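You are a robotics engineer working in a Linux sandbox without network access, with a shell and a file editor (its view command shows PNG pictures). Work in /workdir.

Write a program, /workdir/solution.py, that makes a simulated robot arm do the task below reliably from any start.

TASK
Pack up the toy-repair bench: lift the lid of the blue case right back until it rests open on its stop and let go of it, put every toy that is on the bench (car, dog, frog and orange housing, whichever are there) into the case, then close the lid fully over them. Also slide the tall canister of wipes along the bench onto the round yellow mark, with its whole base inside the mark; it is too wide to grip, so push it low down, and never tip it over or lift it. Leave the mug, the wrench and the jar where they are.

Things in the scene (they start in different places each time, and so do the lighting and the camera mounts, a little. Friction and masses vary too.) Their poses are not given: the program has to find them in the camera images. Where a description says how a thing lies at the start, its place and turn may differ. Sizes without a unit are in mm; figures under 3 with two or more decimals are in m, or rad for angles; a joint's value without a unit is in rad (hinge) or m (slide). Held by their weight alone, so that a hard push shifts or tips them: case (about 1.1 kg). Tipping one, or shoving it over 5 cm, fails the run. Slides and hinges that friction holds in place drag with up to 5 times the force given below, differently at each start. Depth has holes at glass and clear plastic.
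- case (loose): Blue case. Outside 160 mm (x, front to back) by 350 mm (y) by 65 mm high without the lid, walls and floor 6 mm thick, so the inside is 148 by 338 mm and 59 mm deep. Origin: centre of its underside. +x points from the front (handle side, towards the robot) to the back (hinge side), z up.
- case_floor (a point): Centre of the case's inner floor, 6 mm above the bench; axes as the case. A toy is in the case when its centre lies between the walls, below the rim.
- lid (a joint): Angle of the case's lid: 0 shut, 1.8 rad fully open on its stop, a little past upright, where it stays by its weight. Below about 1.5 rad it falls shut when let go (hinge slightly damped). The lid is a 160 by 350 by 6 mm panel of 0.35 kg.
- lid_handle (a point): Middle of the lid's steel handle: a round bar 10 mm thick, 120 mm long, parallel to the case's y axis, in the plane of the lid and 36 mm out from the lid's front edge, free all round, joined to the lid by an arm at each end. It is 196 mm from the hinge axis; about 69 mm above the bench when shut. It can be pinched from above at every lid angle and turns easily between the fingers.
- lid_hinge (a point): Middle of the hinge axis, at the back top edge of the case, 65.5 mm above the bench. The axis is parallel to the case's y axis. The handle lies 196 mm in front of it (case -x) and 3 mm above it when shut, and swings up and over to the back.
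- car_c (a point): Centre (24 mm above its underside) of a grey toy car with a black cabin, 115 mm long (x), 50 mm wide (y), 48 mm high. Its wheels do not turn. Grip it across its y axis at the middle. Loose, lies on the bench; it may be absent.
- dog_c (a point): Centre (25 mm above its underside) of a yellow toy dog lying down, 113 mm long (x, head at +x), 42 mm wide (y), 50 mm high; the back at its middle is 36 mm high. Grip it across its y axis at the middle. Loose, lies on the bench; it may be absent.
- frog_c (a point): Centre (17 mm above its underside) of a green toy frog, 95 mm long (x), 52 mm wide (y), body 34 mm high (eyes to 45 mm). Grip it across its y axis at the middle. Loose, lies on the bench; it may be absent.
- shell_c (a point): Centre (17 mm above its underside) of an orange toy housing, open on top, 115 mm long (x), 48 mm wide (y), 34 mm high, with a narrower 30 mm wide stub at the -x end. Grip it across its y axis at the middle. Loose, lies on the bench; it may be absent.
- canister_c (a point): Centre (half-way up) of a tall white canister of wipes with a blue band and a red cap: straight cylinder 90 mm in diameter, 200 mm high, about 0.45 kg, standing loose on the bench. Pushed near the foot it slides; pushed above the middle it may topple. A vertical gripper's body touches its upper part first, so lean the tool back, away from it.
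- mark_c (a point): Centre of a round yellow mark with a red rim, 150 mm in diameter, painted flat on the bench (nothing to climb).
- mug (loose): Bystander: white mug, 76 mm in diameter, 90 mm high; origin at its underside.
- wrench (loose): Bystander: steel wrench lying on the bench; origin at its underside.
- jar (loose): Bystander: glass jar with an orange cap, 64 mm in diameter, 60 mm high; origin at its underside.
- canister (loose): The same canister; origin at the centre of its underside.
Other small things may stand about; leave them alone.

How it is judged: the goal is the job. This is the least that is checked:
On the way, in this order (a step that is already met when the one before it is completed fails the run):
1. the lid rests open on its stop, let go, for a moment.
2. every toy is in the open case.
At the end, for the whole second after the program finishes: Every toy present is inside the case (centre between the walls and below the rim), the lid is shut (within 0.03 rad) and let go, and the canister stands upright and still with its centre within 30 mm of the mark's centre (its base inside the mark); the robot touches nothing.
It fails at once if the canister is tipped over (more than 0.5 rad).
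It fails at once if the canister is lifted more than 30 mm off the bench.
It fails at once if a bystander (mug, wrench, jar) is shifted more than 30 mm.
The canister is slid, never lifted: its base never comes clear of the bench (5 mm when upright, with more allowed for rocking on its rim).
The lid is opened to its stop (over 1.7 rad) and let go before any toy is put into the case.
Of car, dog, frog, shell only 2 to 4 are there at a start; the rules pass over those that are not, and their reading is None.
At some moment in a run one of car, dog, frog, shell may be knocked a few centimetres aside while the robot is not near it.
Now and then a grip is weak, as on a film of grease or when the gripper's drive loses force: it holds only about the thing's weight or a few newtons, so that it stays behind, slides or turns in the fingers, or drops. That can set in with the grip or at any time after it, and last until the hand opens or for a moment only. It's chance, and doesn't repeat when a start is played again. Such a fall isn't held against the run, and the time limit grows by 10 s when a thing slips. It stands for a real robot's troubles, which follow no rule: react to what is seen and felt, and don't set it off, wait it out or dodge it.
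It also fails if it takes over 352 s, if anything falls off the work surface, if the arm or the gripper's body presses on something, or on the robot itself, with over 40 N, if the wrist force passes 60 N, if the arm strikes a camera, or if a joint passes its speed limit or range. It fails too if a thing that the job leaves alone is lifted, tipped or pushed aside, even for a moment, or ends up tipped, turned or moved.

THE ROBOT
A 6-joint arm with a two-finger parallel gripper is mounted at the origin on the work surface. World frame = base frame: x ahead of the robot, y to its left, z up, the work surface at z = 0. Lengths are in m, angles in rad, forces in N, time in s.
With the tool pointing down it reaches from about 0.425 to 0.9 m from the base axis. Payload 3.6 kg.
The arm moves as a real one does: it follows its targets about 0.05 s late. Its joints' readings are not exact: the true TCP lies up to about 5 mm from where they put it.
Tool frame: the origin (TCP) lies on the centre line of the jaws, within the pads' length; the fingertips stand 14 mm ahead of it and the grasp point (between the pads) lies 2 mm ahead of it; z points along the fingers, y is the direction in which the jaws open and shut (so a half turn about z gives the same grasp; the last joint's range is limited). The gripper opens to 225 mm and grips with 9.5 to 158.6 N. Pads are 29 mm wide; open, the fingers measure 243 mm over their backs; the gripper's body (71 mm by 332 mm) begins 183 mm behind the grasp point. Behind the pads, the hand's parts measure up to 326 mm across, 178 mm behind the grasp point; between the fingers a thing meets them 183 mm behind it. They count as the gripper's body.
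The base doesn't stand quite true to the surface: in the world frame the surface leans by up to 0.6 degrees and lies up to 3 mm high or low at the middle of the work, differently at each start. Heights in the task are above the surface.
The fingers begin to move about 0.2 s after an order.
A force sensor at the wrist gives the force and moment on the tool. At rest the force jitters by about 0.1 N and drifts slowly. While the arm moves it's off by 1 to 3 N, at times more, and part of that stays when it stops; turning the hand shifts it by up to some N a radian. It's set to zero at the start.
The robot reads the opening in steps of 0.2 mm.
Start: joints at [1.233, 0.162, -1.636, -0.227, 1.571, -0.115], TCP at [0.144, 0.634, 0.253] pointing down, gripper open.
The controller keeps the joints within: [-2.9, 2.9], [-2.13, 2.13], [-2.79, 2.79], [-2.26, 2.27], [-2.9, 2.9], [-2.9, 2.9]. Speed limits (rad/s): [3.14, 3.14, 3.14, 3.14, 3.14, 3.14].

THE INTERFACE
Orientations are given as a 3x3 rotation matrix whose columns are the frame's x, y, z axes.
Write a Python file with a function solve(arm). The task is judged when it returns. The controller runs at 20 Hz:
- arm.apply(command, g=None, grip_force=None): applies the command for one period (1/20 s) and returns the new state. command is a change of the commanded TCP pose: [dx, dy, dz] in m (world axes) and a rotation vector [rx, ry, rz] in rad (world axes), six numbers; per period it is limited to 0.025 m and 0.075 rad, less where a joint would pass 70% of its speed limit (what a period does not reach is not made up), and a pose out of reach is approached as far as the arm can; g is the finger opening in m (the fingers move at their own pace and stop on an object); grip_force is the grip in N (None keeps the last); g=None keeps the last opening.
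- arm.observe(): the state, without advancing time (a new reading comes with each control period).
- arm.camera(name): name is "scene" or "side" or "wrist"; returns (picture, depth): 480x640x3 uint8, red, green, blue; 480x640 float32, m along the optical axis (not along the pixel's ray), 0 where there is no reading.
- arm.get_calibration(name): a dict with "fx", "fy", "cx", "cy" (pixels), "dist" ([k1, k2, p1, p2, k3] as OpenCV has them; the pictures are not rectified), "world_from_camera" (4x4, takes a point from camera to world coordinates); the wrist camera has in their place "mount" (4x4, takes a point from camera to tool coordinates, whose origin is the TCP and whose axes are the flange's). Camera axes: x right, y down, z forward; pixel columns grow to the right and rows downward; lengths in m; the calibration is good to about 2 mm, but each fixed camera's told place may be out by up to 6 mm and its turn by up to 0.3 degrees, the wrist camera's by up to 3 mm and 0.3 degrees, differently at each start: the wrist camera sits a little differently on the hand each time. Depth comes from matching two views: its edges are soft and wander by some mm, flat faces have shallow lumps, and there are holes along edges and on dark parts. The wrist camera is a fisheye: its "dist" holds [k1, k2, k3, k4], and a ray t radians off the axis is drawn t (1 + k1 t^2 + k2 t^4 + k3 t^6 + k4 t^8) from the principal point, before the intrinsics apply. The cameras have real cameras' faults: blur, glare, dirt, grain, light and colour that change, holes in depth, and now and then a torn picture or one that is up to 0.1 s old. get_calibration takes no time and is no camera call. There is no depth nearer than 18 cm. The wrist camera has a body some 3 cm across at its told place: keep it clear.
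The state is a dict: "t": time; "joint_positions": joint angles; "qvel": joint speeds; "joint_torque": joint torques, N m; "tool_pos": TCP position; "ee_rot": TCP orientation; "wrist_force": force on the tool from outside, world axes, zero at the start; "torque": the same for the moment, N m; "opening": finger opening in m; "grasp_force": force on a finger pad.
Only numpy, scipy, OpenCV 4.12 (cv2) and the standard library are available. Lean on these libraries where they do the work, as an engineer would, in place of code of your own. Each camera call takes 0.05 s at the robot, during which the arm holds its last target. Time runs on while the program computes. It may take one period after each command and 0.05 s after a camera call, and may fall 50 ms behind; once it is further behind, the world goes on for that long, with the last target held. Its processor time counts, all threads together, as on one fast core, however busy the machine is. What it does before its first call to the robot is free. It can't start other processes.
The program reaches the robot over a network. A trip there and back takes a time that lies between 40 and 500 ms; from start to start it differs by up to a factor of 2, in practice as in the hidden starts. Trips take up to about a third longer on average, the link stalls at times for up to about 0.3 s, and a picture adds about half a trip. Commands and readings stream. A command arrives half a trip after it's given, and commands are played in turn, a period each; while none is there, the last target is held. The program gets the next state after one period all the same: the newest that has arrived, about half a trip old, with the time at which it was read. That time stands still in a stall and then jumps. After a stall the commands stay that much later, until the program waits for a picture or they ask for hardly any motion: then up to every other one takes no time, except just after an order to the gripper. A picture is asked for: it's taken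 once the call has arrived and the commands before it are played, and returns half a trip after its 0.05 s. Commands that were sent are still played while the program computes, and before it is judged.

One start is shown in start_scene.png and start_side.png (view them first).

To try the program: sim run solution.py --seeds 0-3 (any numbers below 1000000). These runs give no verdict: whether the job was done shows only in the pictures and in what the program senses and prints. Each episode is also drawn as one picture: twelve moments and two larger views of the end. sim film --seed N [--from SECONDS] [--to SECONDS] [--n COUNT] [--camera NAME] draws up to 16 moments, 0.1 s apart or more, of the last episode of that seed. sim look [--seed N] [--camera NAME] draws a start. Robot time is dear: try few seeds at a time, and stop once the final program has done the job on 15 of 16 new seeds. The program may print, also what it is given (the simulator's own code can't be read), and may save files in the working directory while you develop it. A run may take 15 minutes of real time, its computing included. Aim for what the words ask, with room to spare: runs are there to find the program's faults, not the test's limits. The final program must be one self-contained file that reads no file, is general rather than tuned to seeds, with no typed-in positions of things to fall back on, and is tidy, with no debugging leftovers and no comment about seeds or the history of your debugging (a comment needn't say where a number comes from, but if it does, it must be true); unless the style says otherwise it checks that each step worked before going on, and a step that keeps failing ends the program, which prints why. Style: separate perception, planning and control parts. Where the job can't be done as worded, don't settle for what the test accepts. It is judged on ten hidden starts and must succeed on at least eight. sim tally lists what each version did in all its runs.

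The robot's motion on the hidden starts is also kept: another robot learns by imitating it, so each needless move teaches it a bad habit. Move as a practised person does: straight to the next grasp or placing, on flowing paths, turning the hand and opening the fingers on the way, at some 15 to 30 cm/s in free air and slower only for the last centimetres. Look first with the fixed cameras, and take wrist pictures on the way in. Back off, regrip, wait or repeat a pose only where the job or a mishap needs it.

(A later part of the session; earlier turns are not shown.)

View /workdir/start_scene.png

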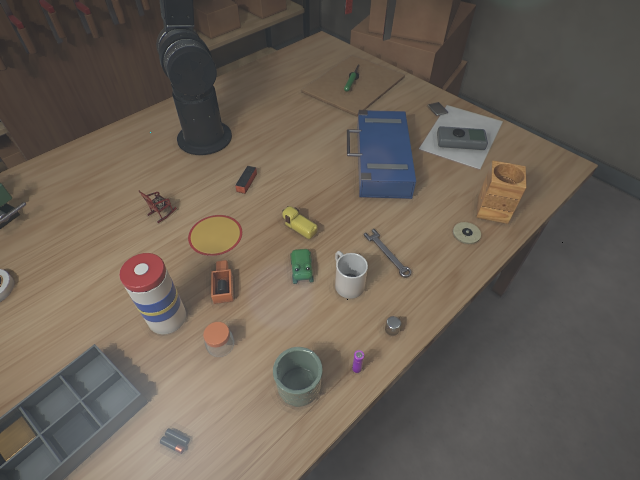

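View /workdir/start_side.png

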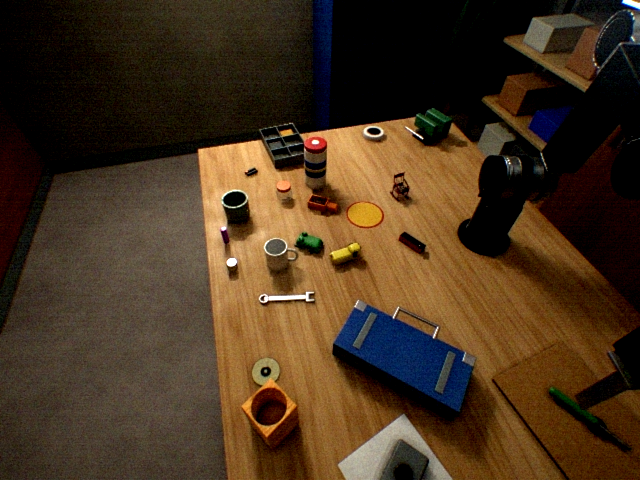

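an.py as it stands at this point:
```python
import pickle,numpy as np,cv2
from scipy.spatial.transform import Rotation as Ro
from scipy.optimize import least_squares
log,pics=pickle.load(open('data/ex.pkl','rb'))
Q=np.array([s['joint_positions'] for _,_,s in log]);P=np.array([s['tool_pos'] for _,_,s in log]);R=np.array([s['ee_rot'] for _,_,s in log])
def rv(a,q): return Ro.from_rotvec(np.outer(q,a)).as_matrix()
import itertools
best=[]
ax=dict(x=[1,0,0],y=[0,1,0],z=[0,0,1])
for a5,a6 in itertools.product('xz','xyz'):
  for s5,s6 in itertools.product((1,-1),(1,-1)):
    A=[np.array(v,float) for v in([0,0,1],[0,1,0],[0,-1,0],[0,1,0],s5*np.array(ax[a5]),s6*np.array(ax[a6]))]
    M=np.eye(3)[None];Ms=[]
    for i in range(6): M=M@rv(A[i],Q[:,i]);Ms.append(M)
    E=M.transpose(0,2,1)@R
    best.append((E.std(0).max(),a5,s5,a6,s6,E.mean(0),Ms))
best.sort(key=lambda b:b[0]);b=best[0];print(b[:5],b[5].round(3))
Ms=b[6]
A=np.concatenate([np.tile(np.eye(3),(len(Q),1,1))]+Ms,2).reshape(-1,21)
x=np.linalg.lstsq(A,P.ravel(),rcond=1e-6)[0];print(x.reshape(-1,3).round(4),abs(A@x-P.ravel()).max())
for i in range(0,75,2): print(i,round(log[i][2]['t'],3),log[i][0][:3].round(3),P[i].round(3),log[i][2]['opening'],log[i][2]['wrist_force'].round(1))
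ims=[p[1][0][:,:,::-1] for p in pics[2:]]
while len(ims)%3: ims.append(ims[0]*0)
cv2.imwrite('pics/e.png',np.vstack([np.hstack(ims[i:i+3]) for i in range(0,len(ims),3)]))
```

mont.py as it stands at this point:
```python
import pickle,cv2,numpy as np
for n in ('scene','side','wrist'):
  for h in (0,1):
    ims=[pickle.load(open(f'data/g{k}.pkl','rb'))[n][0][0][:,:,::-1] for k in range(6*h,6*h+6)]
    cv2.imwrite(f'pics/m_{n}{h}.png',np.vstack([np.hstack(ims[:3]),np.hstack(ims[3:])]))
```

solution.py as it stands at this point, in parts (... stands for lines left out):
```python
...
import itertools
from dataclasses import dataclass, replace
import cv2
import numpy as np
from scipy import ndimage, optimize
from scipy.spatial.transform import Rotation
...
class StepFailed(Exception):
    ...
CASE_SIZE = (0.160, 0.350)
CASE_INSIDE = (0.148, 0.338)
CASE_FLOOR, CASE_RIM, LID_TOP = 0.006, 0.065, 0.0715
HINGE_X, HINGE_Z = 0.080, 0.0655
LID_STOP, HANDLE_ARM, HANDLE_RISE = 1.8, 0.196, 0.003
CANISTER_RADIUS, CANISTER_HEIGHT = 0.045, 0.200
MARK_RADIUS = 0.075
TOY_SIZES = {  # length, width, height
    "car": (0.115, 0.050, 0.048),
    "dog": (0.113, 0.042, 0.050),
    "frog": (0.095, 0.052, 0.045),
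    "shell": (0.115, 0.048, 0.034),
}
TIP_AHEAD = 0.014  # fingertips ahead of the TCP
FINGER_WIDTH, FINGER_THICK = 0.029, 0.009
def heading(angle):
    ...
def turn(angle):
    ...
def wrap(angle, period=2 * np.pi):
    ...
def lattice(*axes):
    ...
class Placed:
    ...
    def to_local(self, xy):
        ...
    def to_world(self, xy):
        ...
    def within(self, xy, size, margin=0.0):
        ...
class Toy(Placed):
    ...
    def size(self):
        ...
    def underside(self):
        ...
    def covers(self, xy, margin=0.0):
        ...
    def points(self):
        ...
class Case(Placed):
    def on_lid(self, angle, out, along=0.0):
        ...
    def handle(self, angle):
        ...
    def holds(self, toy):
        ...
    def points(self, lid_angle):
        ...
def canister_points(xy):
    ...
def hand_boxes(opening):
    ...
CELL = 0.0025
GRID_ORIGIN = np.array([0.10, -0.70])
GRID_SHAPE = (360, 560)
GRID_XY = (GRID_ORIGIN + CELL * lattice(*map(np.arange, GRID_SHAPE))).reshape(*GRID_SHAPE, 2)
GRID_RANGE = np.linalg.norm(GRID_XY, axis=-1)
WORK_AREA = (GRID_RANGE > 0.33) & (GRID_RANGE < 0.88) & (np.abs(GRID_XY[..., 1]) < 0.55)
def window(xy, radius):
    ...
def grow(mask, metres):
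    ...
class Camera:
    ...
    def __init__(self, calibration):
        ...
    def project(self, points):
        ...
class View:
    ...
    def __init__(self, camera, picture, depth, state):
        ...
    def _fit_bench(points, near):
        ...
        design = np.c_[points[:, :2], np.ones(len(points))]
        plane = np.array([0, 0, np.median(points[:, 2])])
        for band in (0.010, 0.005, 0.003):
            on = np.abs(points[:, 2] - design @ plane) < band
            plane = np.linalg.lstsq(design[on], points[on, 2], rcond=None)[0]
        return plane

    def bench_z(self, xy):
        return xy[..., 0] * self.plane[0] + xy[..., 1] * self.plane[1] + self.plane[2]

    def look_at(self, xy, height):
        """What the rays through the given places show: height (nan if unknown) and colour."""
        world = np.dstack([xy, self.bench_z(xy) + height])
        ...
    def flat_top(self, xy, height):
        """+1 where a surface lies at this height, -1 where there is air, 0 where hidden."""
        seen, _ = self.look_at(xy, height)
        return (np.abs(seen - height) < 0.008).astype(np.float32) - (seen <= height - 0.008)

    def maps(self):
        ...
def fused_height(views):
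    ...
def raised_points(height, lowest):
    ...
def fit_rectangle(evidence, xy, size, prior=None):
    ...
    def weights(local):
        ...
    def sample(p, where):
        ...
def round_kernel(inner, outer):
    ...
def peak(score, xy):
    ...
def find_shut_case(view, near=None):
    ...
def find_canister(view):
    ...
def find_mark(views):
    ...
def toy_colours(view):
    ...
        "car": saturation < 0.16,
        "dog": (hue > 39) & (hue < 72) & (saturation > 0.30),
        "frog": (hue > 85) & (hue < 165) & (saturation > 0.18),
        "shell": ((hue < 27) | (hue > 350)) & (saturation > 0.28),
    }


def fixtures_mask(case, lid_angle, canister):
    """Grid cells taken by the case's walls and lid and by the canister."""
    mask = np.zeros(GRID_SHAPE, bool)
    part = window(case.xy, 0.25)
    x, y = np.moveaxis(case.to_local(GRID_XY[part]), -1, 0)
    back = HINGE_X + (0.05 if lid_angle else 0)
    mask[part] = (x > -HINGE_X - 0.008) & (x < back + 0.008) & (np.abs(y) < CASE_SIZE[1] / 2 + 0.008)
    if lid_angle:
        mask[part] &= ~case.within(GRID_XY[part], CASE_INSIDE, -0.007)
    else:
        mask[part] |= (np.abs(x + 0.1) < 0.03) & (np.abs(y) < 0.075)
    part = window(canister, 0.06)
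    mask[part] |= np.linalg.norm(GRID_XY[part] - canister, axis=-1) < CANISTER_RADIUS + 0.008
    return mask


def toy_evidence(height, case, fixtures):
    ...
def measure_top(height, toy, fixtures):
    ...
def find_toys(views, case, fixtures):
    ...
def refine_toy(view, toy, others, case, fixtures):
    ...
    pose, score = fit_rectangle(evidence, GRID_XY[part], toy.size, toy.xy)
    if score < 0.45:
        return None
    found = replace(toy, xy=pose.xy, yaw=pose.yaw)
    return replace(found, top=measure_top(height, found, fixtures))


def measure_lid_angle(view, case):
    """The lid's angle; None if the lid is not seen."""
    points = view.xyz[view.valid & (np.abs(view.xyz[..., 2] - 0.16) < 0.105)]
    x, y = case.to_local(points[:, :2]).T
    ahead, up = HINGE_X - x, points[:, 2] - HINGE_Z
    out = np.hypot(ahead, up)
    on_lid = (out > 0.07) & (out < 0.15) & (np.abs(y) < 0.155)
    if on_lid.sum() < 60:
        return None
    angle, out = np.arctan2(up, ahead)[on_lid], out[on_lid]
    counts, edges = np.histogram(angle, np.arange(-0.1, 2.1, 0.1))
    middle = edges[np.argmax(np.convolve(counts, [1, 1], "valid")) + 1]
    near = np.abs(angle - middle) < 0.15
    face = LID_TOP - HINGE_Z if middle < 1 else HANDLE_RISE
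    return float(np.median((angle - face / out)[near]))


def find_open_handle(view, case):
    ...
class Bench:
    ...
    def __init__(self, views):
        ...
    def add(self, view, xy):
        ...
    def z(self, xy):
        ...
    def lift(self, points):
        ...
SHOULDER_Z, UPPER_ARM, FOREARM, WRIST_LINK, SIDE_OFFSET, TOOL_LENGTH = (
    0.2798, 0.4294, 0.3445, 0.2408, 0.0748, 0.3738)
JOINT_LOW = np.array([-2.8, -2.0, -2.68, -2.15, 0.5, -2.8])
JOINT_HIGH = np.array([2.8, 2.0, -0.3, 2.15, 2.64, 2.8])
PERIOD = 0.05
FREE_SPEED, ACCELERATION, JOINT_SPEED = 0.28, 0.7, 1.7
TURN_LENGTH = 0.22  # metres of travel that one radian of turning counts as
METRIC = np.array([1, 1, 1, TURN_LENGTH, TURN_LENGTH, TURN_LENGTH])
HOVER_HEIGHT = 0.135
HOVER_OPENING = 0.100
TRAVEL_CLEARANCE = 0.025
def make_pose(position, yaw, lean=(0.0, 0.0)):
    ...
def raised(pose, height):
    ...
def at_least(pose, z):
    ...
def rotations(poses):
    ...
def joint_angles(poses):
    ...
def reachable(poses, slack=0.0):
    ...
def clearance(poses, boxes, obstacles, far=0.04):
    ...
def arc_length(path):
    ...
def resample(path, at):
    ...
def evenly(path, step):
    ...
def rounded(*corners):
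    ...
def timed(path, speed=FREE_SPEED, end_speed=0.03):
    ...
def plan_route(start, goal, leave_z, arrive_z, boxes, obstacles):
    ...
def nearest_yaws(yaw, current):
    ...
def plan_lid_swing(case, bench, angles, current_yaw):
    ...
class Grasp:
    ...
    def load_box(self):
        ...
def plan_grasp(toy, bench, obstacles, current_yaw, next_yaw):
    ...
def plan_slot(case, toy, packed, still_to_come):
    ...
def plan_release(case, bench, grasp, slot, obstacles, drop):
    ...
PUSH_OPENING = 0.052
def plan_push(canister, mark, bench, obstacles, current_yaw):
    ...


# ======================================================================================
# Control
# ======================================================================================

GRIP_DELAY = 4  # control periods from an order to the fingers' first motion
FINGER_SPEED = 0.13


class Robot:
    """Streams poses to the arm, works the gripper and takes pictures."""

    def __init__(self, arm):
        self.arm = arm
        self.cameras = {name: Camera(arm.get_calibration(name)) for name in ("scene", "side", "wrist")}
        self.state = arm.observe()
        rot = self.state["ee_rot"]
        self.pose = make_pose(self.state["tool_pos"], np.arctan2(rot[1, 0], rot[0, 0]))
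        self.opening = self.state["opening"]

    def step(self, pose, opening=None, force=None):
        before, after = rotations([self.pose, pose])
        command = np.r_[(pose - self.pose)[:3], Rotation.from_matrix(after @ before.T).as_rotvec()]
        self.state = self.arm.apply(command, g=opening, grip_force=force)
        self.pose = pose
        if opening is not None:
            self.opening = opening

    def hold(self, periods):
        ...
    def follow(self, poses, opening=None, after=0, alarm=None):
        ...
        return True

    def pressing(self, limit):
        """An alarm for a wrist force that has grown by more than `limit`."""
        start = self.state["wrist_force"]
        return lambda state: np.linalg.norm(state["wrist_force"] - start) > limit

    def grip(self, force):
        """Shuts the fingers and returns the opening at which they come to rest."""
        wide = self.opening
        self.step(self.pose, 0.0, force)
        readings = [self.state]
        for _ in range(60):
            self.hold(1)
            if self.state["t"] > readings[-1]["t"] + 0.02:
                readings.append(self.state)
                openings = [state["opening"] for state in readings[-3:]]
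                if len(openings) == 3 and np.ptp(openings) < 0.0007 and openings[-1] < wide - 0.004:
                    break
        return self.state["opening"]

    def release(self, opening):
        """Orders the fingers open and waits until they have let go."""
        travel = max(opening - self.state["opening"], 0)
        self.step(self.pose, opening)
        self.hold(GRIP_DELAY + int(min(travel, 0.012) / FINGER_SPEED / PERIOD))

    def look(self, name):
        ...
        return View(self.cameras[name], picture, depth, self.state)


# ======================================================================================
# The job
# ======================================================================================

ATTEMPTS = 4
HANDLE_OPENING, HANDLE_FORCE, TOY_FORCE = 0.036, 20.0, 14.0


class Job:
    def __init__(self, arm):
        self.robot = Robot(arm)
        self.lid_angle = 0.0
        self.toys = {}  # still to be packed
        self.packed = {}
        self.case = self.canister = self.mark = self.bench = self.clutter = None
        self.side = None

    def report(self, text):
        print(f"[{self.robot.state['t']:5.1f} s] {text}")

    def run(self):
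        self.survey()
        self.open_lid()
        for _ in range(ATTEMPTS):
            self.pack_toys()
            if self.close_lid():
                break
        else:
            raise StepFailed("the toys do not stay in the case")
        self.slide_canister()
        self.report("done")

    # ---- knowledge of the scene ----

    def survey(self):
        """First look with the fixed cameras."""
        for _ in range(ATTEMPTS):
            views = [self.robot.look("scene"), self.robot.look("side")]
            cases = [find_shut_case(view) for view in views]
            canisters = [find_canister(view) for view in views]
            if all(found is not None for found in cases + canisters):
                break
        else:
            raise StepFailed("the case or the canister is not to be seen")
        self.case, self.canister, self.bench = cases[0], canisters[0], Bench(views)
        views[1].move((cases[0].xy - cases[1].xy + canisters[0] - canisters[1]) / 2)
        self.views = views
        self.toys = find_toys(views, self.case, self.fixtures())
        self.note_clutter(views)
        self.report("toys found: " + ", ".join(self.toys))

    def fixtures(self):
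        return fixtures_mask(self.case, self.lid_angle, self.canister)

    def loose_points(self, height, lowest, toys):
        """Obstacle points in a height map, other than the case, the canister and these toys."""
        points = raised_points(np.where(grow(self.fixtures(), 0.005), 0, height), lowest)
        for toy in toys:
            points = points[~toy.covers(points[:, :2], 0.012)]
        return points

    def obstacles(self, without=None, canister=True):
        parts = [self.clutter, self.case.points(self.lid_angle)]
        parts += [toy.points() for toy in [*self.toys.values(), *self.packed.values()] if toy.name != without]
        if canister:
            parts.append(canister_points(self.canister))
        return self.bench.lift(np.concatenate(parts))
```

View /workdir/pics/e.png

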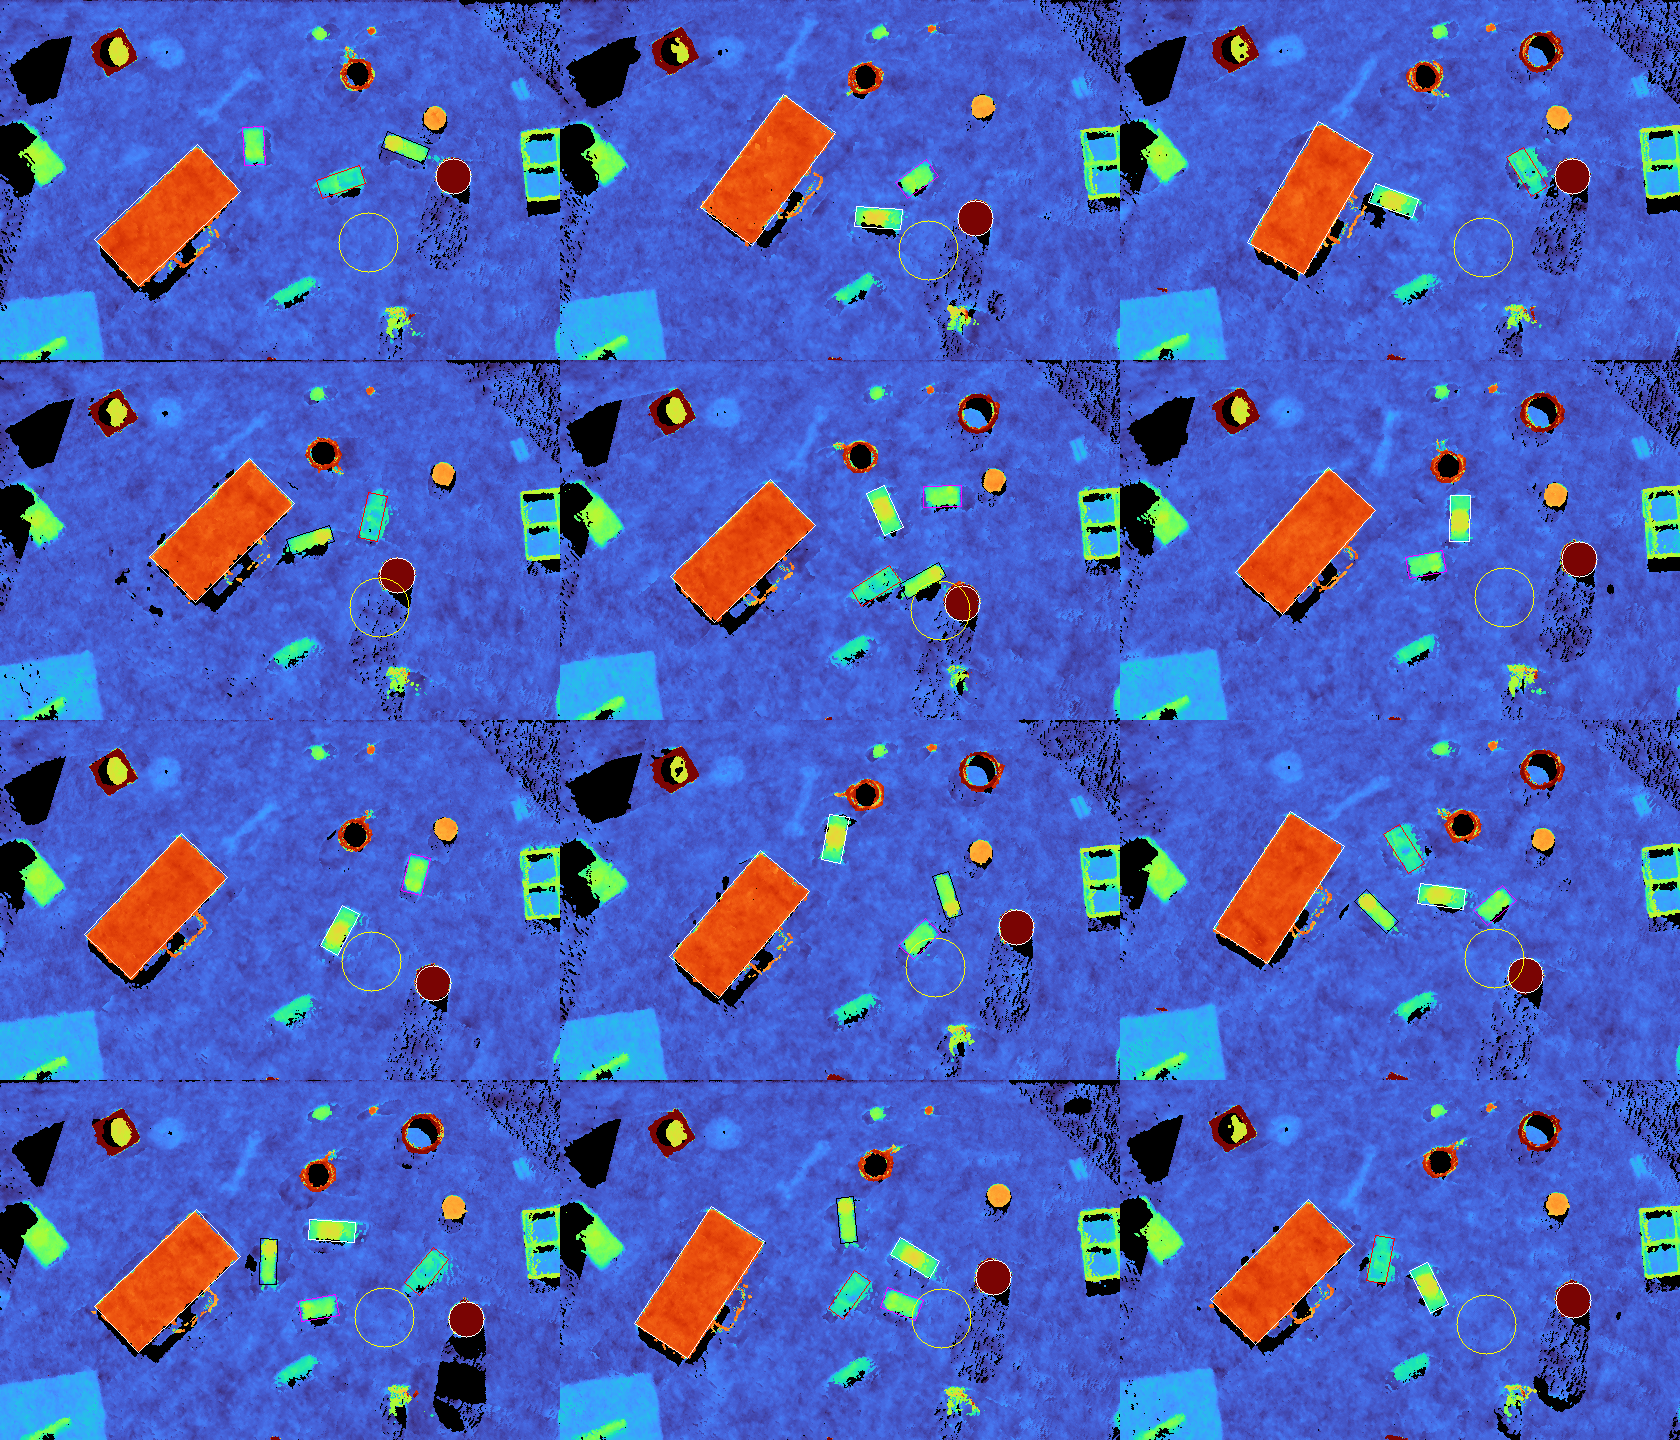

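```bash
cd /workdir; cat > edit1.py <<'E'
s=open('solution.py').read()
def rep(a,b,n=1):
    global s
    assert s.count(a)>=1,a
    s=s.replace(a,b)
rep('''        seen, _ = self.look_at(xy, height)
        return''','''        seen, _ = self.look_at(xy, height - 0.004)  # half the band down: near and far edges alike
        return''')
rep('''    def bench_z(self, xy):''','''    def move(self, shift):
        """Corrects the camera's place along the bench, for this picture."""
        self.pos = self.pos + [*shift, 0]
        self.xyz[..., :2] += shift
        self._maps = None

    def bench_z(self, xy):''')
a=s.index('def fixtures_mask');b=s.index('def measure_lid_angle')
s=s[:a]+'''def fixture_heights(case, lid_angle, canister):
    """Per grid cell, the height up to which the case, its lid or the canister may show there."""
    heights = np.zeros(GRID_SHAPE, np.float32)
    part = window(case.xy, 0.25)
    xy, cells = GRID_XY[part], heights[part]
    x, y = np.moveaxis(case.to_local(xy), -1, 0)
    cells[case.within(xy, CASE_SIZE, 0.008)] = LID_TOP + 0.006
    if lid_angle:
        cells[case.within(xy, CASE_INSIDE, -0.007)] = 0
        cells[(np.abs(x - HINGE_X - 0.025) < 0.035) & (np.abs(y) < CASE_SIZE[1] / 2 + 0.008)] = 0.3
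    else:
        cells[(np.abs(x + 0.1) < 0.028) & (np.abs(y) < 0.075)] = LID_TOP + 0.01
    part = window(canister, 0.06)
    heights[part][np.linalg.norm(GRID_XY[part] - canister, axis=-1) < CANISTER_RADIUS + 0.008] = 0.3
    return heights


def without_fixtures(height, fixtures):
    return np.where((fixtures > 0) & (height < fixtures), np.float32(np.nan), height)


def toy_evidence(height, case, lowest=0.014):
    """+1 where the height map may show a toy, -1 where it shows none, 0 where it cannot tell."""
    about_case = np.zeros(GRID_SHAPE, bool)
    part = window(case.xy, 0.3)
    about_case[part] = case.within(GRID_XY[part], CASE_SIZE, 0.05)
    evidence = (height > lowest).astype(np.float32) - (height <= lowest)
    # Only about the case can a toy lie higher than its own height.
    evidence[grow((height > 0.057) & ~about_case, 0.008)] = -1
    return evidence


def measure_top(height, toy):
    part = window(toy.xy, 0.08)
    values = height[part][toy.covers(GRID_XY[part], -0.003)]
    values = values[np.isfinite(values)]
    return float(np.percentile(values, 93)) if len(values) else toy.size[2]


def find_toys(views, case, fixtures):
    """The toys on the bench or in the case, by colour (first view) and outline (all views)."""
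    height = without_fixtures(fused_height(views), fixtures)
    evidence = toy_evidence(height, case)
    coloured = (views[0].maps()[0] > 0.014) & (evidence > 0) & WORK_AREA
    colours = {name: mask & coloured for name, mask in toy_colours(views[0]).items()}
    toys = {}
    for name, own in colours.items():
        density = cv2.GaussianBlur(own[::2, ::2].astype(np.float32), (0, 0), 3.5)
        others = np.any([mask for other, mask in colours.items() if other not in (name, "car")], axis=0)
        best = 0.4
        for _ in range(3):
            seed, amount = peak(density, GRID_XY[::2, ::2])
            if amount < 0.15:
                break
            density[np.linalg.norm(GRID_XY[::2, ::2] - seed, axis=-1) < 0.07] = 0
            part = window(seed, 0.11)
            mine = np.where(evidence[part] > 0, 0.7 + 0.3 * own[part] - 1.2 * others[part], evidence[part])
            pose, score = fit_rectangle(mine, GRID_XY[part], TOY_SIZES[name], seed)
            toy = Toy(pose.xy, pose.yaw, name, 0.0)
            toy.top = measure_top(height, toy)
            share = own[part][toy.covers(GRID_XY[part])].mean()
            if score > best and share > 0.15 and toy.top > 0.024:
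                best, toys[name] = score, toy
    return toys


def refine_toy(view, toy, others, case, fixtures):
    """The toy as the wrist camera sees it near its expected place; None if it is not there."""
    height = without_fixtures(view.maps()[0], fixtures)
    part = window(toy.xy, 0.15)
    evidence = toy_evidence(height, case, toy.underside + 0.014)[part]
    for other in others:
        evidence[other.covers(GRID_XY[part], 0.004) & (height[part] < other.top + 0.008) & (evidence > 0)] = 0
    if toy.name == "shell":  # open on top: fill its hollow
        closed = cv2.morphologyEx((evidence > 0).astype(np.uint8), cv2.MORPH_CLOSE, np.ones((9, 9)))
        evidence[closed > 0] = 1
    pose, score = fit_rectangle(evidence, GRID_XY[part], toy.size, toy.xy)
    if score < 0.45:
        return None
    found = replace(toy, xy=pose.xy, yaw=pose.yaw)
    return replace(found, top=measure_top(height, found))


def loose_points(height, fixtures, toys, margin, lowest):
    """Obstacle points in a height map, other than the fixtures and these toys."""
    points = raised_points(without_fixtures(height, cv2.dilate(fixtures, np.ones((5, 5)))), lowest)
    for toy in toys:
        points = points[~toy.covers(points[:, :2], margin)]
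    return points


def still_there(view, points):
    """The points, less those that this view shows to be gone."""
    cells = np.rint((points[:, :2] - GRID_ORIGIN) / CELL).astype(int)
    i, j = np.clip(cells, 0, np.array(GRID_SHAPE) - 1).T
    return points[~(view.maps()[0][i, j] < points[:, 2] - 0.008)]


def case_is_packed(view, case, toys):
    """Whether the toys lie where they were put, with nothing standing above the rim."""
    part = window(case.xy, 0.2)
    height, xy = view.maps()[0][part], GRID_XY[part]
    above_rim = case.within(xy, CASE_INSIDE, -0.012) & (height > CASE_RIM)
    lying = all(np.sum(height[toy.covers(xy)] > 0.02) >= 0.5 * np.sum(height[toy.covers(xy)] <= 0.02)
                for toy in toys)
    return lying and above_rim.sum() < 25


'''+s[b:]
a=s.index('    def grip(self');b=s.index('    def release(')
s=s[:a]+'''    def reach_and_grip(self, poses, opening):
        """Goes in along the poses with the fingers at `opening` and shuts them on arrival.

        Returns the opening at which they come to rest, or None if the hand ran into something.
        """
        narrowing = GRIP_DELAY + int(abs(opening - self.opening) / FINGER_SPEED / PERIOD)
        poses = np.r_[np.tile(self.pose, (max(narrowing - 7, 0), 1)), poses]
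        alarm = self.pressing(12.0)
        if not self.follow(poses[:1 - GRIP_DELAY], opening, alarm=alarm):
            return None
        self.follow(poses[1 - GRIP_DELAY:], 0.0)
        readings = [self.state]
        for _ in range(60):
            self.hold(1)
            if self.state["t"] > readings[-1]["t"] + 0.02:
                readings.append(self.state)
                openings = [state["opening"] for state in readings[-3:]]
                if len(openings) == 3 and np.ptp(openings) < 0.0007 and openings[-1] < opening - 0.004:
                    break
        return self.state["opening"]

'''+s[b:]
rep('''    def step(self, pose, opening=None, force=None):''','''    def step(self, pose, opening=None):''')
rep('grip_force=force)','grip_force=GRIP_FORCE)')
rep('''FINGER_SPEED = 0.13
''','''FINGER_SPEED = 0.13
GRIP_FORCE = 15.0  # light, so that a held thing gives way before the wrist force gets high
''')
a=s.index('ATTEMPTS = 4')
s=s[:a]+'''ATTEMPTS = 4
HANDLE_OPENING = 0.036
LID_SPEED, PUSH_SPEED = 0.2, 0.1


class Job:
    """The steps of the job, and what is known of the scene between them."""

    def __init__(self, arm):
        self.robot = Robot(arm)
        self.case = self.canister = self.bench = self.clutter = self.first_views = None
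        self.lid_angle = 0.0
        self.loose, self.packed = {}, {}  # toys by name

    def run(self):
        self.survey()
        self.open_lid()
        for _ in range(ATTEMPTS):
            self.pack_toys()
            if self.inspect_case():
                break
        else:
            raise StepFailed("the toys do not come to lie in the case")
        view = self.close_lid()
        self.slide_canister(view)

    def report(self, text):
        print(f"[{self.robot.state['t']:5.1f} s] {text}")

    # ---- what is where ----

    def survey(self):
        """First look, with the fixed cameras."""
        for _ in range(ATTEMPTS):
            views = [self.robot.look("scene"), self.robot.look("side")]
            cases = [find_shut_case(view) for view in views]
            canisters = [find_canister(view) for view in views]
            if all(found is not None for found in cases + canisters):
                break
        else:
            raise StepFailed("the case or the canister is not to be seen")
        self.first_views = views
        self.case, self.canister, self.bench = cases[0], canisters[0], Bench(views)
        self.correct_camera(views[1], (cases[0].xy - cases[1].xy + canisters[0] - canisters[1]) / 2)
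        self.note_toys(views)
        self.report("toys on the bench: " + ", ".join(self.loose))

    @staticmethod
    def correct_camera(view, shift):
        view.camera.shift = view.camera.shift + shift
        view.move(shift)

    def align_with_hand(self, shift):
        """Moves all that the fixed cameras see to where the wrist camera finds it."""
        for view in self.first_views:
            self.correct_camera(view, shift)
        self.canister = self.canister + shift
        self.clutter[:, :2] += shift
        for toy in self.loose.values():
            toy.xy = toy.xy + shift

    def fixtures(self):
        return fixture_heights(self.case, self.lid_angle, self.canister)

    def toys(self, without=None):
        return [toy for toy in [*self.loose.values(), *self.packed.values()] if toy.name != without]

    def note_toys(self, views):
        """Updates the toys and the clutter from these views; returns the toys that were seen."""
        fixtures = self.fixtures()
        found = find_toys(views, self.case, fixtures)
        for name, toy in found.items():
            self.loose.pop(name, None)
            self.packed.pop(name, None)
            (self.packed if self.case.holds(toy) else self.loose)[name] = toy
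        self.clutter = loose_points(fused_height(views), fixtures, self.toys(), 0.02, 0.012)
        return found

    def obstacles(self, without=None, canister=True, wrist_view=None):
        """Obstacle points in the world frame, leaving out the toy `without`."""
        name = without.name if without else None
        points = np.concatenate([self.clutter, *(toy.points() for toy in self.toys(name))])
        if wrist_view:
            close_up = loose_points(wrist_view.maps()[0], self.fixtures(), [without], 0.007, 0.007)
            points = np.r_[still_there(wrist_view, points), close_up]
        points = np.r_[points, self.case.points(self.lid_angle)]
        return self.bench.lift(np.r_[points, canister_points(self.canister)] if canister else points)

    # ---- moving about ----

    def above(self, xy, height):
        return self.bench.z(xy) + height

    def route(self, goal, opening, arrive_z=0.0):
        """Path for the empty hand, which first rises clear of whatever it is among."""
        start = self.robot.pose
        leave_z = max(self.above(start[:2], HOVER_HEIGHT), start[2] + 0.06 * self.at_open_handle())
        boxes = hand_boxes(max(opening, self.robot.opening))
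        boxes[:2] = hand_boxes(self.robot.opening)[:2]
        return plan_route(start, goal, leave_z, arrive_z, boxes, self.obstacles())

    def at_open_handle(self):
        return np.linalg.norm(self.robot.pose[:3] - self.case.handle(LID_STOP)) < 0.03

    def travel(self, goal, opening, arrive_z=0.0, end_speed=0.03):
        """Moves the empty hand to the goal, setting the fingers once they are out in the open."""
        poses = timed(self.route(goal, opening, arrive_z), end_speed=end_speed)
        low = poses[:len(poses) // 2, 2] < self.above(poses[0, :2], 0.075)
        if not self.robot.follow(poses, opening, after=int(low.sum()), alarm=self.robot.pressing(20.0)):
            raise StepFailed("the hand ran into something on its way")

    def descent(self, goal, straight):
        """From the hand's pose to the goal, with the last `straight` metres vertical."""
        start = self.robot.pose
        return timed(rounded(start, raised(goal, min(straight, 0.8 * (start[2] - goal[2]))), goal), 0.2)

    # ---- the lid ----

    def hover_over_handle(self, opening):
        handle = plan_lid_swing(self.case, self.bench, [self.lid_angle], self.robot.pose[3])[0]
        hover = raised(handle, 0.06 if self.lid_angle else 0.08)
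        if np.linalg.norm((hover - self.robot.pose) * METRIC) > 0.02:
            self.travel(hover, opening, arrive_z=hover[2])
        return self.robot.look("wrist")

    def swing_lid(self, to_angle):
        """From above the handle: grips it, swings the lid and lets go.  Returns a scene view."""
        robot = self.robot
        arc = plan_lid_swing(self.case, self.bench, np.linspace(self.lid_angle, to_angle, 120), robot.pose[3])
        swing = timed(arc, LID_SPEED)
        grip = robot.reach_and_grip(self.descent(arc[0], 0.05), robot.opening)
        held = grip is not None and 0.006 < grip < 0.016
        if held:
            pressing = robot.pressing(25.0)
            held = robot.follow(swing, alarm=lambda state: state["opening"] < 0.005 or pressing(state))
        robot.release(HANDLE_OPENING)
        if not held:
            self.report("lost the lid's handle")
            robot.follow(timed(rounded(robot.pose, raised(robot.pose, 0.05))))
        return robot.look("scene")

    def lid_seen_at(self, view):
        """The lid's angle, from the other fixed camera if this view shows it edge-on."""
        angle = measure_lid_angle(view, self.case)
        if angle is None or 0.1 < angle < 1.7:
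            angle = measure_lid_angle(self.robot.look("side"), self.case)
        if angle is None:
            raise StepFailed("the lid is not to be seen")
        return angle

    def open_lid(self):
        aligned = False
        for _ in range(ATTEMPTS):
            view = self.hover_over_handle(HANDLE_OPENING)
            case = find_shut_case(view, self.case.xy)
            if case is None:
                continue
            if not aligned:
                self.align_with_hand(case.xy - self.case.xy)
                aligned = True
            self.case = case
            self.bench.add(view, self.robot.pose[:2])
            angle = self.lid_seen_at(self.swing_lid(LID_STOP - 0.02))
            self.report(f"lid at {angle:.2f} rad")
            if angle > 1.7:
                self.lid_angle = LID_STOP
                return
        raise StepFailed("the lid does not stay open")

    def take_open_handle_sight(self):
        """Hovers over the open lid's handle and corrects the case's place by it."""
        view = self.hover_over_handle(HANDLE_OPENING + 0.02)
        offset = find_open_handle(view, self.case)
        if offset is not None:
            self.case.xy = self.case.xy + offset * heading(self.case.yaw)
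        return view

    def inspect_case(self):
        """On the way to the handle: whether the toys lie so that the lid can shut."""
        view = self.take_open_handle_sight()
        if case_is_packed(view, self.case, self.packed.values()):
            return True
        self.report("the case does not look as expected")
        found = self.note_toys([self.robot.look("scene"), self.robot.look("side"), view])
        return not self.loose and all(name in found for name in self.packed)

    def close_lid(self):
        """Starts above the open handle.  Returns the scene view that shows the lid shut."""
        for _ in range(ATTEMPTS):
            view = self.swing_lid(0.01)
            angle = self.lid_seen_at(view)
            self.report(f"lid at {angle:.3f} rad")
            if angle < 0.025:
                self.lid_angle = 0.0
                return view
            if angle < 1.5:
                raise StepFailed("something keeps the lid from shutting")
            self.take_open_handle_sight()
        raise StepFailed("the lid does not come off its stop")

    # ---- the toys ----

    def grasp_for(self, toy, wrist_view=None):
        obstacles = self.obstacles(toy, wrist_view=wrist_view)
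        return plan_grasp(toy, self.bench, obstacles, self.robot.pose[3], self.case.yaw)

    def next_grasp(self, failures):
        """The nearest toy that can be gripped freely, or else the least hemmed in."""
        best = (np.inf, None)
        for toy in sorted(self.loose.values(),
                          key=lambda t: failures[t.name] + np.linalg.norm(t.xy - self.case.xy)):
            grasp = self.grasp_for(toy)
            if grasp and grasp.cost + 0.01 * failures[toy.name] < best[0]:
                best = (grasp.cost + 0.01 * failures[toy.name], grasp)
                if best[0] < 0.01:
                    break
        if best[1] is None:
            raise StepFailed("out of reach: " + ", ".join(self.loose))
        return best[1]

    def pack_toys(self):
        failures = dict.fromkeys(TOY_SIZES, 0)
        while self.loose:
            grasp = self.next_grasp(failures)
            name = grasp.toy.name
            trouble = self.pack_toy(grasp)
            if trouble:
                self.report(f"{name}: {trouble}")
                failures[name] += 1
                if failures[name] > ATTEMPTS:
                    raise StepFailed(f"the {name} could not be packed: {trouble}")
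                self.find_again(name)
            else:
                self.report(f"{name} is in the case")
                if not self.loose:
                    self.note_toys_left_behind()

    def note_toys_left_behind(self):
        for name, toy in find_toys([self.robot.look("scene")], self.case, self.fixtures()).items():
            if not self.case.within(toy.xy, CASE_SIZE, 0.02):
                self.packed.pop(name, None)
                self.loose[name] = toy

    def find_again(self, name):
        """After a mishap: looks for the toy, taking the hand out of the way if it hides it."""
        robot = self.robot
        if name in self.note_toys([robot.look("scene"), robot.look("side")]):
            return
        lookout = make_pose(self.bench.lift([*self.case.to_world([-0.06, 0.05]), 0.3]), self.case.yaw)
        self.travel(lookout, HOVER_OPENING)
        if name not in self.note_toys([robot.look("scene"), robot.look("side"), robot.look("wrist")]):
            raise StepFailed(f"the {name} is not to be seen")

    def pack_toy(self, grasp):
        """Picks one toy up and lays it in the case.  Returns what went wrong, if anything."""
        robot, toy = self.robot, grasp.toy
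        hover = at_least(raised(grasp.pose, 0.08), self.above(toy.xy, HOVER_HEIGHT))
        self.travel(hover, HOVER_OPENING)
        view = robot.look("wrist")
        self.bench.add(view, toy.xy)
        toy = refine_toy(view, toy, self.toys(toy.name), self.case, self.fixtures())
        if toy is None:
            return "it is not where it was"
        self.loose[toy.name] = toy
        grasp = self.grasp_for(toy, view)
        if grasp is None or grasp.room < 0.002:
            return "there is no room for the fingers"

        to_come = [other for other in self.loose.values() if other is not toy]
        slot = plan_slot(self.case, toy, self.packed.values(), to_come)
        width = robot.reach_and_grip(self.descent(grasp.pose, 0.085), grasp.opening)
        if width is None or abs(width - toy.size[1]) > 0.018:
            robot.release(grasp.opening)
            return "the grip missed"
        if not self.carry(grasp, slot, width):
            robot.step(robot.pose, grasp.opening)
            return "it slipped from the fingers"
        robot.release(max(width, robot.state["opening"]) + 0.012)
        del self.loose[toy.name]
        self.packed[toy.name] = replace(toy, xy=self.case.to_world([0, slot]), yaw=self.case.yaw,
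                                        top=CASE_FLOOR + toy.size[2])
        return None

    def carry(self, grasp, slot, width):
        """Takes the held toy down into its slot.  Returns False if it is lost on the way."""
        robot = self.robot
        obstacles = self.obstacles(grasp.toy)
        boxes = np.r_[hand_boxes(width), grasp.load_box()]
        drop, narrowest = 0.003, width - 0.005
        while True:
            goal = plan_release(self.case, self.bench, grasp, slot, obstacles, drop)
            cruise = self.above(goal[:2], HOVER_HEIGHT) + drop
            leave_z = max(cruise, grasp.pose[2] + 0.06)
            over_slot = np.linalg.norm(robot.pose[:2] - goal[:2]) < 0.01
            path = (rounded(robot.pose, goal) if over_slot
                    else plan_route(robot.pose, goal, leave_z, cruise, boxes, obstacles))
            pressing = robot.pressing(15.0)
            if robot.follow(timed(path), alarm=lambda state: state["opening"] < narrowest or pressing(state)):
                return True
            if pressing(robot.state):
                if np.linalg.norm(robot.pose[:2] - goal[:2]) > 0.02:
                    raise StepFailed(f"the {grasp.toy.name} ran into something")
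                return True  # it has touched down early
            robot.hold(4)
            if robot.state["opening"] < width - 0.022 or robot.state["grasp_force"] < 0.5 * GRIP_FORCE:
                return False
            # Still held, but by a narrower part higher up: it hangs lower.
            drop, narrowest = 0.025, robot.state["opening"] - 0.005

    # ---- the canister ----

    def slide_canister(self, view):
        robot = self.robot
        mark = find_mark([view, self.first_views[1]])
        if mark is None:
            raise StepFailed("the yellow mark is not to be seen")
        for pushes in itertools.count():
            canister = find_canister(view)
            if canister is None:
                canister = find_canister(robot.look("side" if view.camera is robot.cameras["scene"] else "scene"))
            if canister is None:
                raise StepFailed("the canister is not seen standing")
            self.canister = canister
            miss = np.linalg.norm(mark - canister)
            self.report(f"canister {1000 * miss:.0f} mm from the mark's centre")
            if miss < 0.016:
                break
            if pushes > ATTEMPTS:
                raise StepFailed("the canister does not get onto the mark")
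            self.push(mark)
            view = robot.look("side")
        if pushes == 0:
            robot.follow(timed(rounded(robot.pose, raised(robot.pose, 0.08))))

    def push(self, mark):
        robot = self.robot
        first, last = plan_push(self.canister, mark, self.bench, self.obstacles(canister=False), robot.pose[3])
        self.travel(first, PUSH_OPENING, arrive_z=first[2] + 0.11, end_speed=0.06)
        robot.follow(timed(rounded(first, last), PUSH_SPEED), alarm=robot.pressing(20.0))
        back = robot.pose + 0.03 * (first - last) / np.linalg.norm(first - last)
        robot.follow(timed(rounded(robot.pose, back, raised(back, 0.07)), end_speed=0.1))


def solve(arm):
    job = Job(arm)
    try:
        job.run()
    except StepFailed as failure:
        job.report(f"stopped: {failure}")
    else:
        job.report("the job is done")
'''
open('solution.py','w').write(s)
E
python3 edit1.py
cat > rec_suffix.py <<'E'


_solve = solve
def solve(arm):
    import pickle, time, traceback, os
    class Rec:
        def __init__(s): s.log=[]; s.pics=[]; s.cal={}; s.last=time.process_time()
        def cpu(s):
            d=time.process_time()-s.last; return d
        def apply(s,c,g=None,grip_force=None):
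            d=s.cpu(); st=arm.apply(c,g=g,grip_force=grip_force); s.log.append((c,g,st,d)); s.last=time.process_time(); return st
        def observe(s): return arm.observe()
        def get_calibration(s,n): s.cal[n]=arm.get_calibration(n); return s.cal[n]
        def camera(s,n):
            p=arm.camera(n); s.pics.append((n,p,arm.observe(),len(s.log))); s.last=time.process_time(); return p
    r=Rec()
    try: _solve(r)
    except Exception: print(traceback.format_exc())
    print('cpu pauses',[round(l[3],2) for l in r.log if l[3]>.06])
    tag='%.4f'%r.cal['scene']['world_from_camera'][0][3]
    pickle.dump((r.log,r.pics,r.cal),open('data/r%s.pkl'%tag,'wb')); print('rec',tag)
E
cat > dev.sh <<'E'
cat solution.py rec_suffix.py > dev.py; sim run dev.py --seeds $1
E
cat > tplan.py <<'E'
import pickle,time,numpy as np
from solution import *
log,_=pickle.load(open('data/ex.pkl','rb'))
err=[]
for c,g,s in log:
    R=s['ee_rot'];z=R[:,2];ax=np.cross([0,0,-1],z);l=ax/max(np.linalg.norm(ax),1e-9)*np.arcsin(np.linalg.norm(ax))
    R0=Rotation.from_rotvec(-l).as_matrix()@R
    err.append(joint_angles(make_pose(s['tool_pos'],np.arctan2(R0[1,0],R0[0,0]),l[:2]))[0]-s['joint_positions'])
print('ik',np.abs(err).max(0))
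for k in range(12):
    d=pickle.load(open(f'data/g{k}.pkl','rb'))
    class A:
        def get_calibration(s,n): return d[n+'_cal']
        def observe(s): return d['s']
        def camera(s,n): return d[n][0]
        def apply(s,*a,**k): return d['s']
    j=Job(A());j.survey();r=j.robot
    print(k,(j.first_views[1].camera.shift).round(3))
    arc=plan_lid_swing(j.case,j.bench,np.linspace(0,1.78,120),r.pose[3]);j.travel(raised(arc[0],.08),.036)
    r.pose=arc[-1];j.lid_angle=1.8
    while j.loose:
        t0=time.process_time();g=j.next_grasp(dict.fromkeys(TOY_SIZES,0));toy=g.toy
        hv=at_least(raised(g.pose,.08),.135);p=j.route(hv,.1);t1=time.process_time()
        sl=plan_slot(j.case,toy,j.packed.values(),[o for o in j.loose.values() if o is not toy]);ob=j.obstacles(toy)
        goal=plan_release(j.case,j.bench,g,sl,ob,.003);p2=plan_route(g.pose,goal,.135,.135,np.r_[hand_boxes(.05),g.load_box()],ob);t2=time.process_time()
        print('   ',toy.name,g.pose.round(3),round(g.opening,3),'room',round(g.room,3),'slot',round(sl,3),'z',p[:,2].max().round(2),p2[:,2].max().round(2),'T',len(timed(p))/20,len(timed(p2))/20,'cpu',round(t1-t0,2),round(t2-t1,2))
        del j.loose[toy.name];j.packed[toy.name]=replace(toy,xy=j.case.to_world([0,sl]),yaw=j.case.yaw,top=.006+toy.size[2]);r.pose=goal;r.opening=.062
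    h=plan_lid_swing(j.case,j.bench,[1.8,0],r.pose[3]);p=j.route(raised(h[0],.06),.056,h[0][2]+.06);r.pose=h[1];j.lid_angle=0;r.opening=.036
    t0=time.process_time();m=find_mark(j.first_views);f,l=plan_push(j.canister,m,j.bench,j.obstacles(canister=False),r.pose[3]);p2=j.route(f,.052,f[2]+.11)
    print('    push',h[1][3].round(2),f.round(2),joint_angles([f,l])[:,2].round(2),len(timed(p))/20,len(timed(p2))/20,p2[:,2].max().round(2),round(time.process_time()-t0,2))
E
OMP_NUM_THREADS=1 python3 tplan.py
```

```text
ik [2.91133320e-05 1.83641631e-02 4.12785023e-02 2.29129813e-02
 7.94916625e-06 2.91136278e-05]
[  1.7 s] toys on the bench: dog, frog, shell
0 [-0.001 -0.002]
    frog [0.633 0.066 0.033 0.01  0.06  0.001] 0.1 room 0.015 slot 0.098 z 0.32 0.14 T 3.1 2.7 cpu 0.06 0.03
    shell [ 0.543 -0.151  0.028  1.896  0.     0.   ] 0.1 room 0.04 slot 0.003 z 0.14 0.14 T 3.0 3.05 cpu 0.03 0.03
    dog [ 0.629 -0.314  0.026  1.19   0.     0.   ] 0.1 room 0.019 slot -0.087 z 0.14 0.14 T 3.2 3.2 cpu 0.03 0.03
    push -0.82 [ 0.6  -0.5   0.03 -0.92  0.28  0.21] [-0.87 -1.97] 2.6 4.55 0.27 0.64
[  1.6 s] toys on the bench: car, frog
1 [-0.    -0.006]
    car [ 0.453 -0.096  0.02   1.513  0.     0.   ] 0.1 room 0.037 slot 0.099 z 0.29 0.14 T 2.65 2.6 cpu 0.01 0.02
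    frog [ 0.549 -0.191  0.024  2.232 -0.037  0.047] 0.1 room 0.017 slot 0.003 z 0.14 0.14 T 2.8 2.95 cpu 0.03 0.02
    push -0.63 [ 0.49 -0.41  0.03 -1.01  0.3   0.19] [-1.54 -2.04] 2.55 4.0 0.3 0.51
[  2.0 s] toys on the bench: car, shell
2 [ 0.005 -0.004]
    car [0.495 0.015 0.024 1.23  0.    0.   ] 0.1 room 0.04 slot 0.099 z 0.3 0.14 T 2.6 2.25 cpu 0.02 0.03
    shell [ 0.569 -0.32   0.023  0.564 -0.08   0.127] 0.1 room 0.016 slot 0.005 z 0.14 0.14 T 3.15 3.25 cpu 0.03 0.04
    push -0.53 [ 0.6  -0.49  0.03 -0.92  0.28  0.21] [-0.89 -2.03] 2.6 4.2 0.27 0.58
[  2.0 s] toys on the bench: dog, shell
3 [-0.006  0.001]
    dog [ 0.547 -0.076  0.026  1.881  0.     0.   ] 0.1 room 0.035 slot 0.103 z 0.3 0.14 T 2.25 2.65 cpu 0.02 0.03
    shell [ 0.606 -0.234  0.026 -0.196  0.     0.   ] 0.1 room 0.04 slot 0.013 z 0.14 0.14 T 2.75 2.85 cpu 0.02 0.04
    push -0.79 [ 0.52 -0.34  0.03 -0.55  0.18  0.3 ] [-1.56 -1.93] 2.6 3.0 0.14 0.45
[  2.3 s] toys on the bench: car, dog, frog, shell
4 [-0.012 -0.   ]
    shell [ 0.432 -0.085  0.019  2.174  0.     0.   ] 0.1 room 0.038 slot 0.116 z 0.29 0.14 T 2.6 3.1 cpu 0.01 0.03
    car [ 0.621 -0.111  0.019  0.422  0.     0.   ] 0.1 room 0.04 slot 0.038 z 0.14 0.14 T 2.65 2.75 cpu 0.02 0.03
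    dog [ 0.447 -0.207  0.024  2.112 -0.062  0.103] 0.1 room 0.013 slot -0.038 z 0.14 0.14 T 2.95 3.2 cpu 0.05 0.09
    frog [ 0.657 -0.258  0.018  1.628  0.     0.   ] 0.1 room 0.04 slot -0.114 z 0.14 0.14 T 2.8 2.95 cpu 0.03 0.03
    push -0.8 [ 0.43 -0.37  0.02 -1.05  0.3   0.17] [-1.78 -1.94] 2.65 4.15 0.3 0.42
[  2.0 s] toys on the bench: car, frog
5 [-0.    -0.006]
    frog [ 0.487 -0.065  0.024  1.758  0.     0.   ] 0.1 room 0.04 slot 0.098 z 0.3 0.14 T 2.55 2.75 cpu 0.01 0.02
    car [ 0.603 -0.148  0.023 -0.043  0.     0.   ] 0.1 room 0.04 slot 0.002 z 0.14 0.14 T 2.75 2.8 cpu 0.02 0.02
    push 2.41 [ 0.53 -0.52  0.03 -1.11  0.31  0.16] [-1.1  -1.91] 2.6 5.85 0.31 0.49
[  1.8 s] toys on the bench: car, frog
6 [-0.004  0.   ]
    car [ 0.471 -0.148  0.025 -0.526  0.     0.   ] 0.1 room 0.04 slot 0.099 z 0.31 0.14 T 4.0 3.4 cpu 0.01 0.02
    frog [ 0.611 -0.34   0.024 -0.261  0.     0.   ] 0.1 room 0.04 slot 0.003 z 0.14 0.14 T 3.7 3.75 cpu 0.02 0.02
    push -0.76 [ 0.31 -0.46  0.03 -1.92  0.33 -0.12] [-1.97 -2.32] 2.6 4.85 0.31 0.37
[  2.2 s] toys on the bench: car, dog, frog
7 [-0.   -0.01]
    car [ 0.701  0.013  0.028 -0.206  0.     0.   ] 0.1 room 0.04 slot 0.099 z 0.31 0.14 T 3.4 2.95 cpu 0.02 0.02
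    frog [ 0.449 -0.198  0.029 -0.766  0.     0.   ] 0.1 room 0.04 slot 0.003 z 0.14 0.14 T 3.2 3.25 cpu 0.02 0.02
    dog [ 0.558 -0.269  0.029  0.288  0.     0.   ] 0.1 room 0.04 slot -0.089 z 0.14 0.14 T 3.7 2.95 cpu 0.02 0.03
    push -0.71 [ 0.51 -0.51  0.03 -1.12  0.31  0.15] [-1.17 -2.01] 2.6 4.65 0.31 0.49
[  2.5 s] toys on the bench: car, dog, frog, shell
8 [0.011 0.001]
    dog [0.518 0.059 0.023 0.816 0.    0.   ] 0.1 room 0.04 slot 0.119 z 0.3 0.14 T 2.85 2.4 cpu 0.02 0.02
    shell [ 0.676 -0.012  0.022  0.54   0.     0.   ] 0.1 room 0.04 slot 0.045 z 0.14 0.14 T 2.5 2.65 cpu 0.02 0.03
    car [ 0.557 -0.103  0.023  1.458  0.     0.   ] 0.1 room 0.04 slot -0.034 z 0.14 0.14 T 2.5 2.7 cpu 0.02 0.03
    frog [ 0.535 -0.238  0.027  2.285 -0.039  0.045] 0.1 room 0.017 slot -0.114 z 0.14 0.14 T 3.1 3.3 cpu 0.03 0.03
    push -0.58 [ 0.31 -0.38  0.03 -2.12  0.3  -0.18] [-2.23 -2.39] 2.6 4.7 0.3 0.55
[  1.8 s] toys on the bench: car, dog, frog, shell
9 [-0.006 -0.008]
    dog [ 0.544  0.03   0.024 -0.043  0.     0.   ] 0.1 room 0.013 slot 0.119 z 0.3 0.14 T 3.15 2.7 cpu 0.04 0.03
    frog [ 0.428 -0.095  0.024  1.731  0.     0.   ] 0.1 room 0.04 slot 0.043 z 0.14 0.14 T 2.75 2.9 cpu 0.03 0.03
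    car [ 0.622 -0.131  0.025  1.509  0.     0.   ] 0.1 room 0.04 slot -0.038 z 0.14 0.14 T 2.7 2.8 cpu 0.03 0.04
    shell [ 0.519 -0.365  0.028 -0.68  -0.047  0.038] 0.1 room 0.015 slot -0.116 z 0.14 0.14 T 3.4 3.55 cpu 0.03 0.04
    push -0.81 [ 0.39 -0.55  0.03 -1.61  0.35 -0.01] [-1.47 -2.08] 2.6 4.9 0.3 0.62
[  1.8 s] toys on the bench: car, dog, frog, shell
10 [-0.01  -0.001]
    shell [ 0.459 -0.022  0.021  2.516  0.     0.   ] 0.1 room 0.009 slot 0.116 z 0.29 0.14 T 2.7 3.25 cpu 0.02 0.03
    dog [ 0.649 -0.031  0.019  0.083  0.     0.   ] 0.1 room 0.015 slot 0.042 z 0.14 0.14 T 2.9 3.05 cpu 0.04 0.03
    frog [ 0.436 -0.153  0.021  1.197  0.     0.   ] 0.1 room 0.031 slot -0.035 z 0.14 0.14 T 2.85 3.05 cpu 0.03 0.03
    car [ 0.552 -0.187  0.02   1.02   0.     0.   ] 0.1 room 0.04 slot -0.115 z 0.14 0.14 T 2.8 3.0 cpu 0.03 0.03
    push -0.58 [ 0.55 -0.45  0.03 -0.92  0.28  0.21] [-1.25 -1.9 ] 2.65 4.75 0.3 0.59
[  2.0 s] toys on the bench: car, shell
11 [ 0.005 -0.003]
    shell [ 0.549  0.049  0.026 -0.121  0.     0.   ] 0.1 room 0.017 slot 0.1 z 0.31 0.14 T 3.25 2.65 cpu 0.03 0.03
    car [ 0.478 -0.071  0.025  0.433  0.     0.   ] 0.1 room 0.04 slot 0.006 z 0.14 0.14 T 2.55 2.6 cpu 0.02 0.03
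    push -0.78 [ 0.46 -0.51  0.03 -1.31  0.34  0.09] [-1.37 -2.1 ] 2.6 4.8 0.31 0.54
```

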